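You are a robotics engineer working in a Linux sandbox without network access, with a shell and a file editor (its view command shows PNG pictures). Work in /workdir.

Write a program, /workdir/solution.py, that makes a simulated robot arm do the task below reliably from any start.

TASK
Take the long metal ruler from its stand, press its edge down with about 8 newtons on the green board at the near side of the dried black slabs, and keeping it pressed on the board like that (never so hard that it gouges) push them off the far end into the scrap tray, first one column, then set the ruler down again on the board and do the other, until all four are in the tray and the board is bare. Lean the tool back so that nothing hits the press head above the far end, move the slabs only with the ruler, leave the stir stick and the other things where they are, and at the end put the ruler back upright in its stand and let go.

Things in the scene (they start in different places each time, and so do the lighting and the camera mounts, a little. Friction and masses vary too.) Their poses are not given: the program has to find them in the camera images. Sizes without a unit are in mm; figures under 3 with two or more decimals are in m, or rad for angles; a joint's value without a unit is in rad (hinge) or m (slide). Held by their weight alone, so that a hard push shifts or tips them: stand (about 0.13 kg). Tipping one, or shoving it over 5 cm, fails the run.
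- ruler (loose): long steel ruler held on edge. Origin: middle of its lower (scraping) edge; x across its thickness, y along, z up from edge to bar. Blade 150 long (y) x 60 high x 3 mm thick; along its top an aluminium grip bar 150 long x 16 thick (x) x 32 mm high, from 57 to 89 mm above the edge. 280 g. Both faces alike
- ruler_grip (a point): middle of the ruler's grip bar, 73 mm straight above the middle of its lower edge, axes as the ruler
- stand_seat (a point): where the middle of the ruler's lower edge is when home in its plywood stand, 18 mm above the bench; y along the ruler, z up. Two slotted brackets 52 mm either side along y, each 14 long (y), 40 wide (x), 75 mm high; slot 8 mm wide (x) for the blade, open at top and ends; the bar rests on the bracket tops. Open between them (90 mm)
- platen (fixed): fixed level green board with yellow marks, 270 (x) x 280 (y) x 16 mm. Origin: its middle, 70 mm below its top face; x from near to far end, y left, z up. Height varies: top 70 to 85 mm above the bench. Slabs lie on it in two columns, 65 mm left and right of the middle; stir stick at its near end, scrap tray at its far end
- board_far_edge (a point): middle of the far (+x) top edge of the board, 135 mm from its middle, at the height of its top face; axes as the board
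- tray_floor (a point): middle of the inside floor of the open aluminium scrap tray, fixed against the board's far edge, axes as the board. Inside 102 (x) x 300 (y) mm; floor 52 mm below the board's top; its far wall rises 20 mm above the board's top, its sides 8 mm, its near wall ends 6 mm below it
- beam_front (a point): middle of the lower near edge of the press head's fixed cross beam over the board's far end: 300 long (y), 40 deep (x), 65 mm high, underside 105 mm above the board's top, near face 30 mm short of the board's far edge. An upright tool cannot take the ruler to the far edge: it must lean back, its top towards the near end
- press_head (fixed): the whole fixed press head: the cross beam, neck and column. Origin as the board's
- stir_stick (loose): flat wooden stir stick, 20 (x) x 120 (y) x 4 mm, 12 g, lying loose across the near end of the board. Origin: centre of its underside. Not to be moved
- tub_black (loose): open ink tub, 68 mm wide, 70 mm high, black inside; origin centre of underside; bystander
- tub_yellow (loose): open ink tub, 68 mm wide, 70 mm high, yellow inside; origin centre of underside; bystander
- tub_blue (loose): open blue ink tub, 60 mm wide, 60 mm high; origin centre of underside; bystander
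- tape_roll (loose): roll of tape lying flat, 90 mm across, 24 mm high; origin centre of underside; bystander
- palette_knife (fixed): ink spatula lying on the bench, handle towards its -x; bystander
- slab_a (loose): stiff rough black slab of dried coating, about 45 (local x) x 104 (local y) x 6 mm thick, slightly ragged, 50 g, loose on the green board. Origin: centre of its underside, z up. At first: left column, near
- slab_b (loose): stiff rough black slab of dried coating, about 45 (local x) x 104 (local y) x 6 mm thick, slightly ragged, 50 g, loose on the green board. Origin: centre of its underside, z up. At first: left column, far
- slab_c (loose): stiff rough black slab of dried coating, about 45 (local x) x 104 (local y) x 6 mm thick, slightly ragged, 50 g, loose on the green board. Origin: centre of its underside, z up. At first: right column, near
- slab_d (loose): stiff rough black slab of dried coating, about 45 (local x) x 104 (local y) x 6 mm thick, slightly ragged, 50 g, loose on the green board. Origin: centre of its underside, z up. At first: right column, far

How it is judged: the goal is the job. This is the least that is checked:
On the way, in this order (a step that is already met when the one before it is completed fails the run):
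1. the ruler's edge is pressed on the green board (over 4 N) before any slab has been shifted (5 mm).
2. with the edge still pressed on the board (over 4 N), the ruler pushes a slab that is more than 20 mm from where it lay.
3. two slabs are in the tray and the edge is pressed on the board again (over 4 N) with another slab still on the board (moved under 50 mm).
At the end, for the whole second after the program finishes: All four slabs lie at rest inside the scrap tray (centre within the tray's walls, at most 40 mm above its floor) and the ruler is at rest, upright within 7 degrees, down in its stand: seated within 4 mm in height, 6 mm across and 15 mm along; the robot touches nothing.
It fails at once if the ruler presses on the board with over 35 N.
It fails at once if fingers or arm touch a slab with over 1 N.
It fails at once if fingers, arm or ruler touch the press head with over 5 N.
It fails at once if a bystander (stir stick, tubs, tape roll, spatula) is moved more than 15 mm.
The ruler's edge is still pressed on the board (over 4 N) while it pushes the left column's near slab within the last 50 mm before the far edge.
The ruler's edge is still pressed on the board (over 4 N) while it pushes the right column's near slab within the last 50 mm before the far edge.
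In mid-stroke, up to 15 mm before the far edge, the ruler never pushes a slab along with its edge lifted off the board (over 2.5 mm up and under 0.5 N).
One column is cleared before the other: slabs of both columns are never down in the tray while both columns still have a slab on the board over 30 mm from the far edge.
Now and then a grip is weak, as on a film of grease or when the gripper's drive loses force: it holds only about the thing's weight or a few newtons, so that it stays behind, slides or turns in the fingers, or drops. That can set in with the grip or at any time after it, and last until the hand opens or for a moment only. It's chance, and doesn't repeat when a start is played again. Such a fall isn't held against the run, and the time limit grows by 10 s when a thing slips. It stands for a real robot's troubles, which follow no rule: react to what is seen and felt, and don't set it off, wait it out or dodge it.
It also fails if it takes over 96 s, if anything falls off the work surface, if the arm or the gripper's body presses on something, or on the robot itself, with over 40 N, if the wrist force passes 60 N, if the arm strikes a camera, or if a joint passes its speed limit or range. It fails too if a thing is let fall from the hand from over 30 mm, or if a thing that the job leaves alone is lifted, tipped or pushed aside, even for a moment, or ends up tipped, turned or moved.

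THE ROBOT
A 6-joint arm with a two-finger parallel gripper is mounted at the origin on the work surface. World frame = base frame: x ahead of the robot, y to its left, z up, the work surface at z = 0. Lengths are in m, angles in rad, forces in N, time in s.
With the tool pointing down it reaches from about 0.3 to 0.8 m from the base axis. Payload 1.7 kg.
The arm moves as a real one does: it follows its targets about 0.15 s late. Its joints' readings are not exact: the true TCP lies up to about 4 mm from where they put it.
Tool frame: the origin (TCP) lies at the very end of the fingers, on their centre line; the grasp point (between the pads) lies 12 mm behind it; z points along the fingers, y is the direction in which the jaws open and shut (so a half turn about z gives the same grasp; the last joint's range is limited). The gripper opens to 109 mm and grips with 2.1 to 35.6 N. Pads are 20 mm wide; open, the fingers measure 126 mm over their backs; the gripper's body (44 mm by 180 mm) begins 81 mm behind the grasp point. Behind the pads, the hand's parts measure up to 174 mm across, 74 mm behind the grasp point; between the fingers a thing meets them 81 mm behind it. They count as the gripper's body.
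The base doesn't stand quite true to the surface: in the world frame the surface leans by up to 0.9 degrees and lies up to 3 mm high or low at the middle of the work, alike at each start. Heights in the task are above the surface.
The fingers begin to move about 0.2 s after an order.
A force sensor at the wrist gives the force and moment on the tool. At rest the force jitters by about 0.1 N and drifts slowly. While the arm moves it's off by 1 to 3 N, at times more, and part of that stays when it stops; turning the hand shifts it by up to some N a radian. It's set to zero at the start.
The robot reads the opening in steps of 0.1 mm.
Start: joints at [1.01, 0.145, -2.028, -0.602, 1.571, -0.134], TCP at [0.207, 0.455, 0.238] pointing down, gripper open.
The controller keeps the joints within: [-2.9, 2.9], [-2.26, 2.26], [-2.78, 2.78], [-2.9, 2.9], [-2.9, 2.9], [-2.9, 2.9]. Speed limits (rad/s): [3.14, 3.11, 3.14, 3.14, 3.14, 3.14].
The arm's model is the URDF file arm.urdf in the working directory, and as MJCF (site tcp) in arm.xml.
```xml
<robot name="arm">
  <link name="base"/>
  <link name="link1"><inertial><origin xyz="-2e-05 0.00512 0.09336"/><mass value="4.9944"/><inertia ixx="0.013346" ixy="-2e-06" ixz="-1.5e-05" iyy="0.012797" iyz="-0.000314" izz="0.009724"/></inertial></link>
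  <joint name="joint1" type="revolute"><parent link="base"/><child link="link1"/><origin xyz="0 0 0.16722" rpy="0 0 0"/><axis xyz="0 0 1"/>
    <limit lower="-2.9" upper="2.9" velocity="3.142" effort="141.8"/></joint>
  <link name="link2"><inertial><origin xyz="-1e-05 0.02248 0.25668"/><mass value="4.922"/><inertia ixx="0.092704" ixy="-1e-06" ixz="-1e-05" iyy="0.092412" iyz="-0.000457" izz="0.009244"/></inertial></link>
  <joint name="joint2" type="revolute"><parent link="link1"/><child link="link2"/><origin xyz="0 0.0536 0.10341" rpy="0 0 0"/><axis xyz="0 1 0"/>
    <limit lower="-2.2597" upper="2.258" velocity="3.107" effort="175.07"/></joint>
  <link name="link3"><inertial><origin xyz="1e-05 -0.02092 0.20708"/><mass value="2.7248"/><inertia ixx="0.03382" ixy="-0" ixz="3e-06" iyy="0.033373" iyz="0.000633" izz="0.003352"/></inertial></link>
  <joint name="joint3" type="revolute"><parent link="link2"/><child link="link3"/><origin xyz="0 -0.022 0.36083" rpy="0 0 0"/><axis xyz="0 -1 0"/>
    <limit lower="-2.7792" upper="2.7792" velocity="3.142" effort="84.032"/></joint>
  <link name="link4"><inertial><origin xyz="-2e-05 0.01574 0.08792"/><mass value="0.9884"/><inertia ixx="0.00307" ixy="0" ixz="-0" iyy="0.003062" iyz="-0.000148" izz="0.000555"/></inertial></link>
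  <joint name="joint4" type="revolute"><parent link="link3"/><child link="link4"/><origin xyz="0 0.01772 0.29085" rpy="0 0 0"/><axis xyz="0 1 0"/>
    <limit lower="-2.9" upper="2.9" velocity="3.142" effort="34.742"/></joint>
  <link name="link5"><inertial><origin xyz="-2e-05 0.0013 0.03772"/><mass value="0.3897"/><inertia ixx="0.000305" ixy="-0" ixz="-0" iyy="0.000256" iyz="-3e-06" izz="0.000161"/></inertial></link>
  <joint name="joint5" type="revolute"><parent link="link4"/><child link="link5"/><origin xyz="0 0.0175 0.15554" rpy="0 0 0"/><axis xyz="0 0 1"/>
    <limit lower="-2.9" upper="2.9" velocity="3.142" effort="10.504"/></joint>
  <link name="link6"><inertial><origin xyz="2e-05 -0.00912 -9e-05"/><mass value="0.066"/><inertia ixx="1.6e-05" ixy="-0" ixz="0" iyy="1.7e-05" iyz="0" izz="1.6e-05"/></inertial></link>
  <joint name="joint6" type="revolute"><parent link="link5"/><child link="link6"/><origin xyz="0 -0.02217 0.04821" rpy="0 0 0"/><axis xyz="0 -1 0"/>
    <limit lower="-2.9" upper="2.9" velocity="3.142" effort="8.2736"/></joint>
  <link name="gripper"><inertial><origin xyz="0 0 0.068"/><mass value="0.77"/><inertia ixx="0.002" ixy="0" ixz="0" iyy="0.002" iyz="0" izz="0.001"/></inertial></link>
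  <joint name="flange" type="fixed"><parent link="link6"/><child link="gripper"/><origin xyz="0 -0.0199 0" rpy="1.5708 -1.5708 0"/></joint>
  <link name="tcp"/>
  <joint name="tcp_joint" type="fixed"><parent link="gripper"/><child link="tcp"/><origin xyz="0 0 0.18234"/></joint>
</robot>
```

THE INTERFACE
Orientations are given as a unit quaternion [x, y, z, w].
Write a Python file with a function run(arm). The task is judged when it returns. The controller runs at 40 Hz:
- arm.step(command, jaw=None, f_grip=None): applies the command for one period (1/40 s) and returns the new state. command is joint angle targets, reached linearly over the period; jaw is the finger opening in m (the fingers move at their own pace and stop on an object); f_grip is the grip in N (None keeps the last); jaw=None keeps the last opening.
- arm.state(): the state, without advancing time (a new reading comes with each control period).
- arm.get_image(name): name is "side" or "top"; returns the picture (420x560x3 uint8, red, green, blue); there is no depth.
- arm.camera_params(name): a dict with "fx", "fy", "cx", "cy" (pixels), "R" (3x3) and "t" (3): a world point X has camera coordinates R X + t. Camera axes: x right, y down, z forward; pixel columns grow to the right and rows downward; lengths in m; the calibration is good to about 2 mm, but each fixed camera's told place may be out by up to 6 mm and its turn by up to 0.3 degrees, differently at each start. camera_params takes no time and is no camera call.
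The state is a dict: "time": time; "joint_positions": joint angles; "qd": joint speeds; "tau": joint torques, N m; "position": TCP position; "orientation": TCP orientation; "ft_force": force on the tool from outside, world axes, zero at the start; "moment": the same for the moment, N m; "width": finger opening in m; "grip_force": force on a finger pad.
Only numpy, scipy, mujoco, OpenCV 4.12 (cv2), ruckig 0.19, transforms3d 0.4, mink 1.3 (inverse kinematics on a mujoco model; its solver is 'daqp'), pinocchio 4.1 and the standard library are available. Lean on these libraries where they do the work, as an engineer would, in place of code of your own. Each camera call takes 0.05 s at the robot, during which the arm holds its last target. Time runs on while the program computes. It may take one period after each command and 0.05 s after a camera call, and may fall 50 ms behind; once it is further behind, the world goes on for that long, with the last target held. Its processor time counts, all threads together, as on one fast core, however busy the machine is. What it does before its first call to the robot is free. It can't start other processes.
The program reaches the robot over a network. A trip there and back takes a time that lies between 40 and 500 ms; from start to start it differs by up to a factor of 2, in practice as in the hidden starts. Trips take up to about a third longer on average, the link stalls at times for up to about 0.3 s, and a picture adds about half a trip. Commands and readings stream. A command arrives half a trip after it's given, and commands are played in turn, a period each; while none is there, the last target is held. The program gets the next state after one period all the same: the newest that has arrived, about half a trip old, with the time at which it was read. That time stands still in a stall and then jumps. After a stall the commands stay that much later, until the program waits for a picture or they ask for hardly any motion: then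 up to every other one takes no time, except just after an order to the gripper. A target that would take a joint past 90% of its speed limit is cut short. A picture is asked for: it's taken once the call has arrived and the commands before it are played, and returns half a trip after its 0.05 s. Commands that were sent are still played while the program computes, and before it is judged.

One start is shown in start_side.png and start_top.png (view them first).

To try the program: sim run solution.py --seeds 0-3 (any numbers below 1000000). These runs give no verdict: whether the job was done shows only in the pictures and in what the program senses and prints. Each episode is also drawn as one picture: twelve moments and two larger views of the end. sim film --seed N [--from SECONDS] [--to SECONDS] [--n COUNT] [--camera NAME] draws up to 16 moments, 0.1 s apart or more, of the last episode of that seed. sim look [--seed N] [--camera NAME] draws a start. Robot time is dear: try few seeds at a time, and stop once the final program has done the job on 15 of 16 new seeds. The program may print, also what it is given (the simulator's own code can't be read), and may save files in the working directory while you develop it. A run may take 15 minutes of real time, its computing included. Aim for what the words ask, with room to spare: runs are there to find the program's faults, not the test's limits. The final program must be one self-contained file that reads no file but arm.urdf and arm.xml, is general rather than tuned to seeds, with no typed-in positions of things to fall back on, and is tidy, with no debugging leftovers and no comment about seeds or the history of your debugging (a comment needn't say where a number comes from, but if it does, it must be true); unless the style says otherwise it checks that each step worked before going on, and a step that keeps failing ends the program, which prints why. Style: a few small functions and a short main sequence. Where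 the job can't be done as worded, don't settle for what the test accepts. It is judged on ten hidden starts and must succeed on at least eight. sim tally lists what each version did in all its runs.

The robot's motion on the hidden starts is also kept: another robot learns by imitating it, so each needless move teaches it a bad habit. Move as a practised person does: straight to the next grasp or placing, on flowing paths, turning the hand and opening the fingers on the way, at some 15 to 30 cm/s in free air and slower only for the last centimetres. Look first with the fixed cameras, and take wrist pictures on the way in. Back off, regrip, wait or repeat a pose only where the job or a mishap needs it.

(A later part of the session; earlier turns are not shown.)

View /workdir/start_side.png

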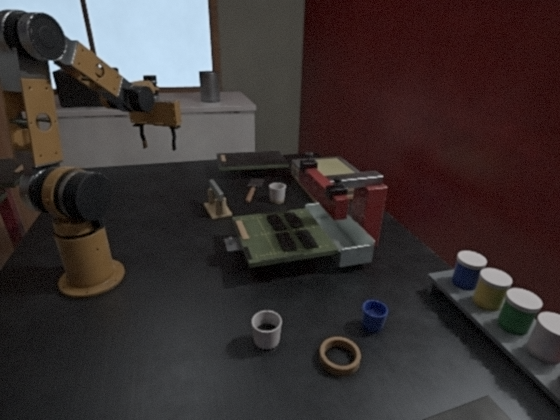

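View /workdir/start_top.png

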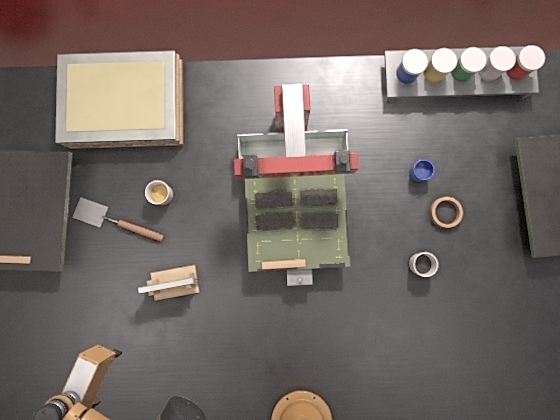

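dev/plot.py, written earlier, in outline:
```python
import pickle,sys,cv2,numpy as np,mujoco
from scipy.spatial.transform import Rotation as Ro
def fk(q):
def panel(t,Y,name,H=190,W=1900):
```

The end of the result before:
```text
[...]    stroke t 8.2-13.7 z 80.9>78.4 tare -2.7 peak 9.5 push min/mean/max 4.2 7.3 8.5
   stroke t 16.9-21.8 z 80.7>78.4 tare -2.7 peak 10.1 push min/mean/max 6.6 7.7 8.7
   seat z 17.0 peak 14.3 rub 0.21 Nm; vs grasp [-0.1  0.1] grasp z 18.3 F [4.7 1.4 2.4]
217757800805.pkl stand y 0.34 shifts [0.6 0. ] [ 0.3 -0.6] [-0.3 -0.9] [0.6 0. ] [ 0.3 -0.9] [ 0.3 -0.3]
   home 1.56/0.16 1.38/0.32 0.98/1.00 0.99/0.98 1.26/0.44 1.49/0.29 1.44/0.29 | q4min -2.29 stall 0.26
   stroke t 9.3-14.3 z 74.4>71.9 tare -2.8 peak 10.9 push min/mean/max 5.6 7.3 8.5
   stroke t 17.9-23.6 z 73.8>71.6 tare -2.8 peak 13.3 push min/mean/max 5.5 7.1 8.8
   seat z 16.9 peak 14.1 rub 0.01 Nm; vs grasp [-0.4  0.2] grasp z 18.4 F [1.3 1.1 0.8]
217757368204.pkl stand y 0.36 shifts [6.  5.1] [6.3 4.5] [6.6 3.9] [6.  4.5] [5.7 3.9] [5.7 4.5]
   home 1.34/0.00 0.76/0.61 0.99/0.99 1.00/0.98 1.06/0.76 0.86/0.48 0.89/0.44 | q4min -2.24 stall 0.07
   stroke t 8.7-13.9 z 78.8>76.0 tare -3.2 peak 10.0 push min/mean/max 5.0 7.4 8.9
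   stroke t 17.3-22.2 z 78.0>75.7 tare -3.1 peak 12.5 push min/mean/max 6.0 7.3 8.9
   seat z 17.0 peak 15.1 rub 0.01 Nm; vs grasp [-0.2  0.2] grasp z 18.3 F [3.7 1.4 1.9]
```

```bash
cd /workdir/dev; python plot.py log_217757986539.pkl 4 26; python - <<'E'
from plot import *
np.set_printoptions(precision=1,suppress=True,linewidth=200)
A,I=load('log_217756170754.pkl');g=np.argmax(A['grip_force']>20)
for k in range(g-9,g+22):print('%.3f'%A['time'][k],'%.1f %.0f'%(A['width'][k]*1e3,A['grip_force'][k]),A['ft_force'][k],A['e'][k]*1e3,A['ec'][k]*1e3)
E
```

View /workdir/dev/p.png

View /workdir/dev/f.png

```text
3.608 45.7 0 [-0.3 -0.3  0. ] [404.6 333.1  18.3] [404.4 333.   18. ]
3.633 42.6 0 [-0.1 -0.1  0. ] [404.6 333.1  18.4] [404.4 333.   18. ]
3.658 39.1 0 [-0.1 -0.1  0.1] [404.6 333.1  18.4] [404.4 333.   18. ]
3.683 35.5 0 [-0.3 -0.   0. ] [404.6 333.1  18.4] [404.4 333.   18. ]
3.708 31.8 0 [-0.1 -0.2  0.2] [404.6 333.1  18.4] [404.4 333.   18. ]
3.733 27.9 0 [-0.2 -0.3 -0.1] [404.6 333.1  18.4] [404.4 333.   18. ]
3.758 24.1 0 [-0.3 -0.1 -0. ] [404.6 333.1  18.4] [404.4 333.   18. ]
3.783 20.2 3 [-4.7 -1.4  2.4] [404.5 333.2  18.3] [404.4 333.   18. ]
3.808 16.2 0 [-1.   0.3  0.3] [404.5 333.1  18.3] [404.4 333.   18. ]
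3.833 15.9 35 [ 0.1 -0.7 -0.2] [404.5 333.   18.3] [404.4 333.   18. ]
3.858 15.9 35 [ 0.1 -0.7  0.1] [404.5 333.   18.3] [404.4 333.   18. ]
3.883 15.9 35 [ 0.2 -0.6  0.2] [404.6 333.1  18.3] [404.4 333.   18.1]
3.908 15.9 35 [ 0.1 -0.8  0.1] [404.5 333.   18.3] [404.4 333.   18.2]
3.933 15.9 35 [ 0.2 -0.6  0. ] [404.6 333.   18.3] [404.4 333.   18.6]
3.958 15.9 35 [ 0.2 -0.7  0.1] [404.6 333.   18.3] [404.4 333.   19.1]
3.983 15.9 35 [ 0.2 -0.7  0. ] [404.6 333.   18.3] [404.4 333.   20.1]
4.008 15.9 35 [ 0.1 -0.7 -0.1] [404.6 333.   18.3] [404.4 333.   21.4]
4.033 15.9 35 [ 0.3 -0.7  0.3] [404.6 333.   18.3] [404.4 333.   23.2]
4.058 15.9 35 [ 0.3 -0.5  0. ] [404.6 333.   18.3] [404.4 333.   25.5]
4.083 15.9 35 [ 0.3 -0.6 -0. ] [404.5 333.   18.3] [404.4 333.   28.5]
4.108 15.9 35 [ 0.3 -0.5 -0. ] [404.5 333.   18.3] [404.4 333.   32. ]
4.133 15.9 35 [ 0.1 -0.5  0.1] [404.5 333.   18.3] [404.4 333.   36. ]
4.158 15.9 35 [ 0.2 -0.5 -0.3] [404.6 333.   18.3] [404.4 333.   40.6]
4.183 15.9 35 [-0.3  0.  -2.8] [404.4 333.   18.4] [404.4 333.   45.7]
4.208 15.9 35 [ 0.2 -0.3 -3.3] [404.  332.7  18.6] [404.4 333.   51.2]
4.233 15.9 35 [-0.3  0.1 -3.7] [403.2 332.2  18.9] [404.4 333.   57.1]
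4.258 15.9 35 [-0.2  0.1 -4.2] [402.2 331.6  19.8] [404.4 333.   63.2]
4.283 15.9 35 [ 0.  -0.2 -4.2] [401.4 331.1  21.2] [404.4 333.   69.4]
4.308 15.9 35 [-0.5 -0.2 -3.6] [400.6 330.6  23.4] [404.4 333.   75.8]
4.333 15.9 35 [-0.4  0.1 -4.5] [400.  330.2  26.2] [404.4 333.   82.2]
4.358 15.9 35 [-0.2  0.2 -4. ] [399.7 330.   29.8] [404.4 332.9  88.6]
```

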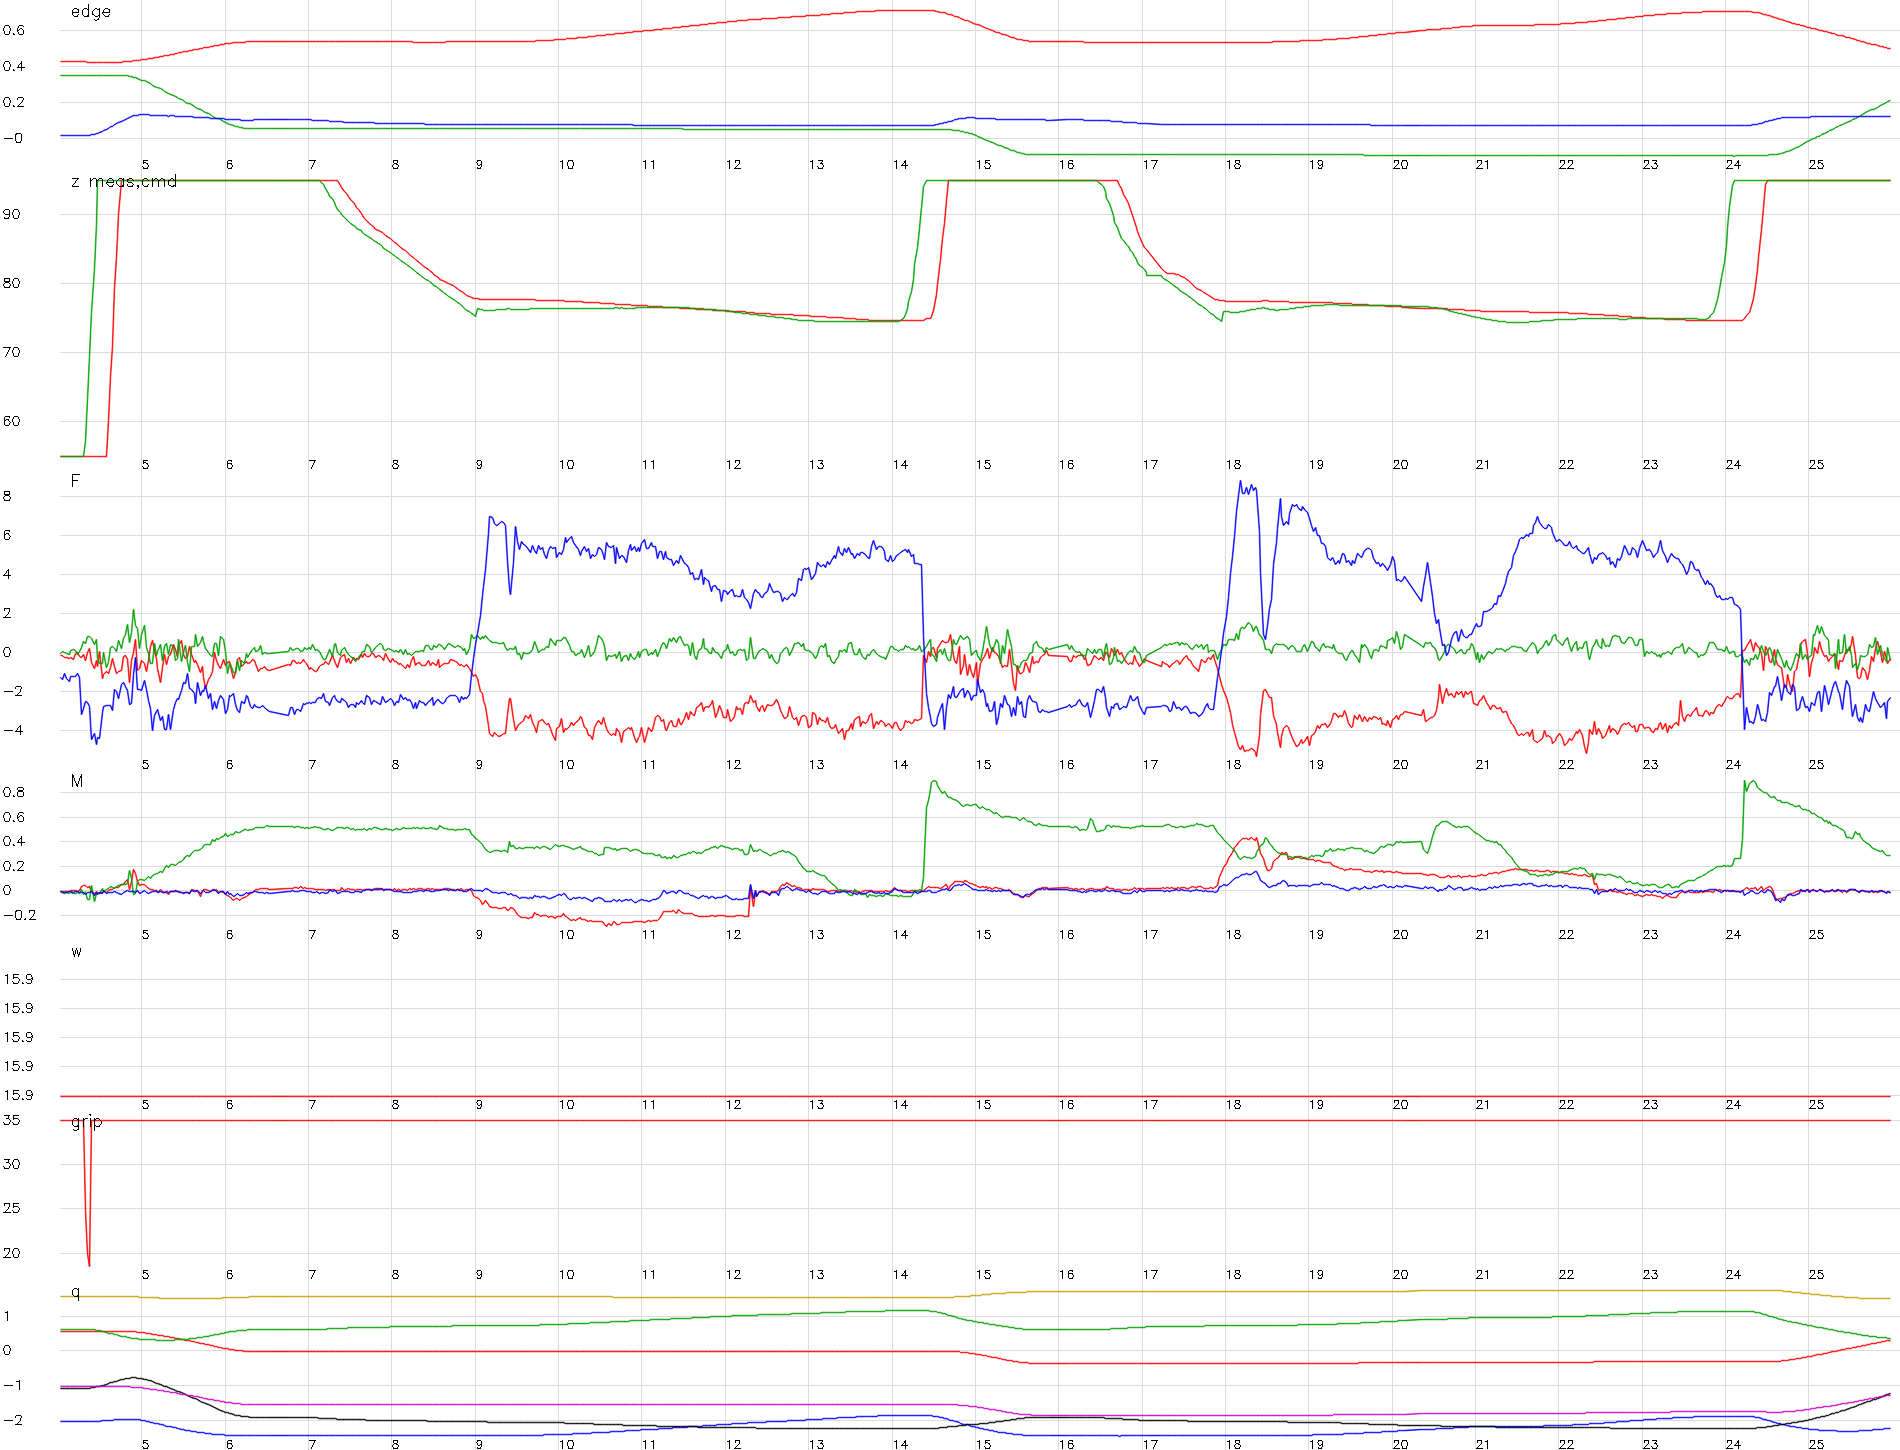

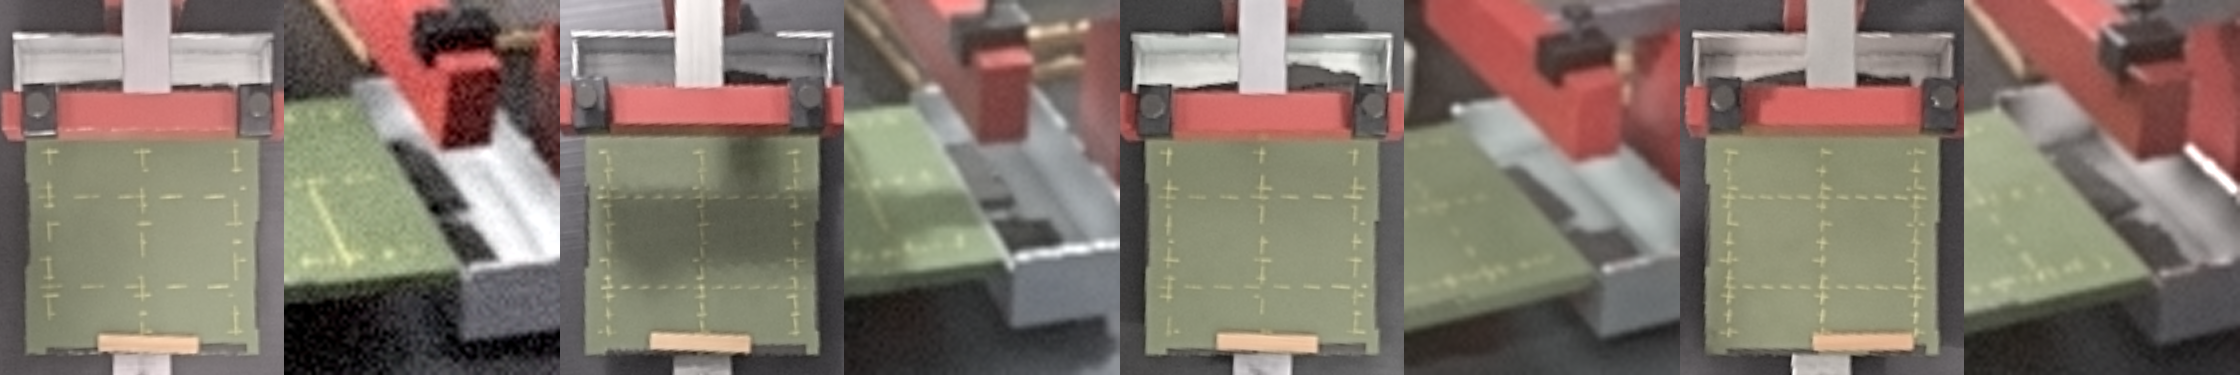

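```bash
cd /workdir/dev; cat > id.py <<'E'
from plot import *
import glob
from scipy.ndimage import gaussian_filter1d as G
np.set_printoptions(precision=1,suppress=True,linewidth=200)
for f in sorted(glob.glob('log_217*.pkl')):
    A,I=load(f);t=A['time'];q=A['joint_positions'];c=A['cmd'];qd=A['qd']
    cd=np.gradient(c,axis=0)*40;cdd=G(np.gradient(cd,axis=0)*40,1,axis=0)
    X=[];Y=[]
    for k in range(40,len(t)-5):
        if np.linalg.norm(qd[k])<.15 or abs(A['ft_force'][k,2]+1.5)>3.5 or abs(np.diff(t[k-14:k+2])-.025).max()>.03:continue
        j=k-30+np.argmin(np.linalg.norm(c[k-30:k]-q[k],axis=1));v=cd[j]
        if np.linalg.norm(v)<.1:continue
        P=np.eye(6)-np.outer(v,v)/(v@v);acc=(qd[k+1]-qd[k-1])/max(t[k+1]-t[k-1],.025)
        X.append(P@np.hstack([np.diag(qd[k]),np.diag(np.tanh(qd[k]/.02)),np.diag(acc)]));Y.append(P@(c[j]-q[k]))
    X=np.vstack(X);Y=np.hstack(Y);keep=[i for i in range(18) if i!=3];w=np.zeros(18);w[keep]=np.linalg.lstsq(X[:,keep],Y,rcond=None)[0]
    print(f,'lag-lag4 ms',w[:6]*1e3,'fric mrad',w[6:12]*1e3,'acc',w[12:]*1e3,'%.2f %.2f'%(Y.std()*1e3,(Y-X@w).std()*1e3))
E
python id.py
```

```text
log_217022205472.pkl lag-lag4 ms [ 4.4 10.9  3.1  0.   0.4  3.2] fric mrad [2.3 1.7 3.2 4.1 1.5 1.2] acc [-0.9 -0.1 -2.2 -2.9 -3.1 -2.4] 2.88 1.95
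log_217022476978.pkl lag-lag4 ms [ 2.4 10.6  1.   0.  -1.9 -1.5] fric mrad [-0.2  1.5  3.8  3.7  1.8  1. ] acc [-1.4 -0.1 -2.2 -3.3 -3.4 -3.1] 3.20 1.75
log_217024316505.pkl lag-lag4 ms [ 2.7 10.4 -0.7  0.   1.9  0.2] fric mrad [0.9 1.2 3.5 3.7 1.4 1. ] acc [-1.1 -0.3 -2.3 -3.1 -3.1 -2.7] 2.92 1.86
log_217028692844.pkl lag-lag4 ms [3.1 9.  0.1 0.  0.1 0.7] fric mrad [-0.3  1.9  3.6  3.8  1.4 -0.1] acc [-1.1  0.  -1.8 -2.9 -3.2 -2.7] 2.65 1.62
log_217756170754.pkl lag-lag4 ms [ 0.8  7.7  1.3  0.  -3.1 -4.8] fric mrad [0.1 1.9 2.5 3.1 1.7 1.5] acc [-1.7 -1.  -2.4 -3.4 -3.1 -3.5] 2.56 1.50
log_217757368204.pkl lag-lag4 ms [-1.9  6.  -4.   0.  -1.2 -5.3] fric mrad [1.8 2.2 3.9 2.7 1.  2.5] acc [-1.5 -0.9 -2.4 -3.5 -3.5 -3.3] 2.86 1.65
log_217757800805.pkl lag-lag4 ms [ 0.8  8.2 -0.1  0.   0.4 -4. ] fric mrad [2.  1.7 2.6 3.  0.9 2.8] acc [-1.7 -1.  -2.4 -3.4 -3.4 -3.2] 2.61 1.67
log_217757986539.pkl lag-lag4 ms [-0.5  5.8 -2.8  0.  -0.8 -6.4] fric mrad [0.3 2.3 3.5 2.7 1.4 1.5] acc [-1.9 -0.9 -2.3 -3.5 -3.3 -3.7] 2.70 1.51
```

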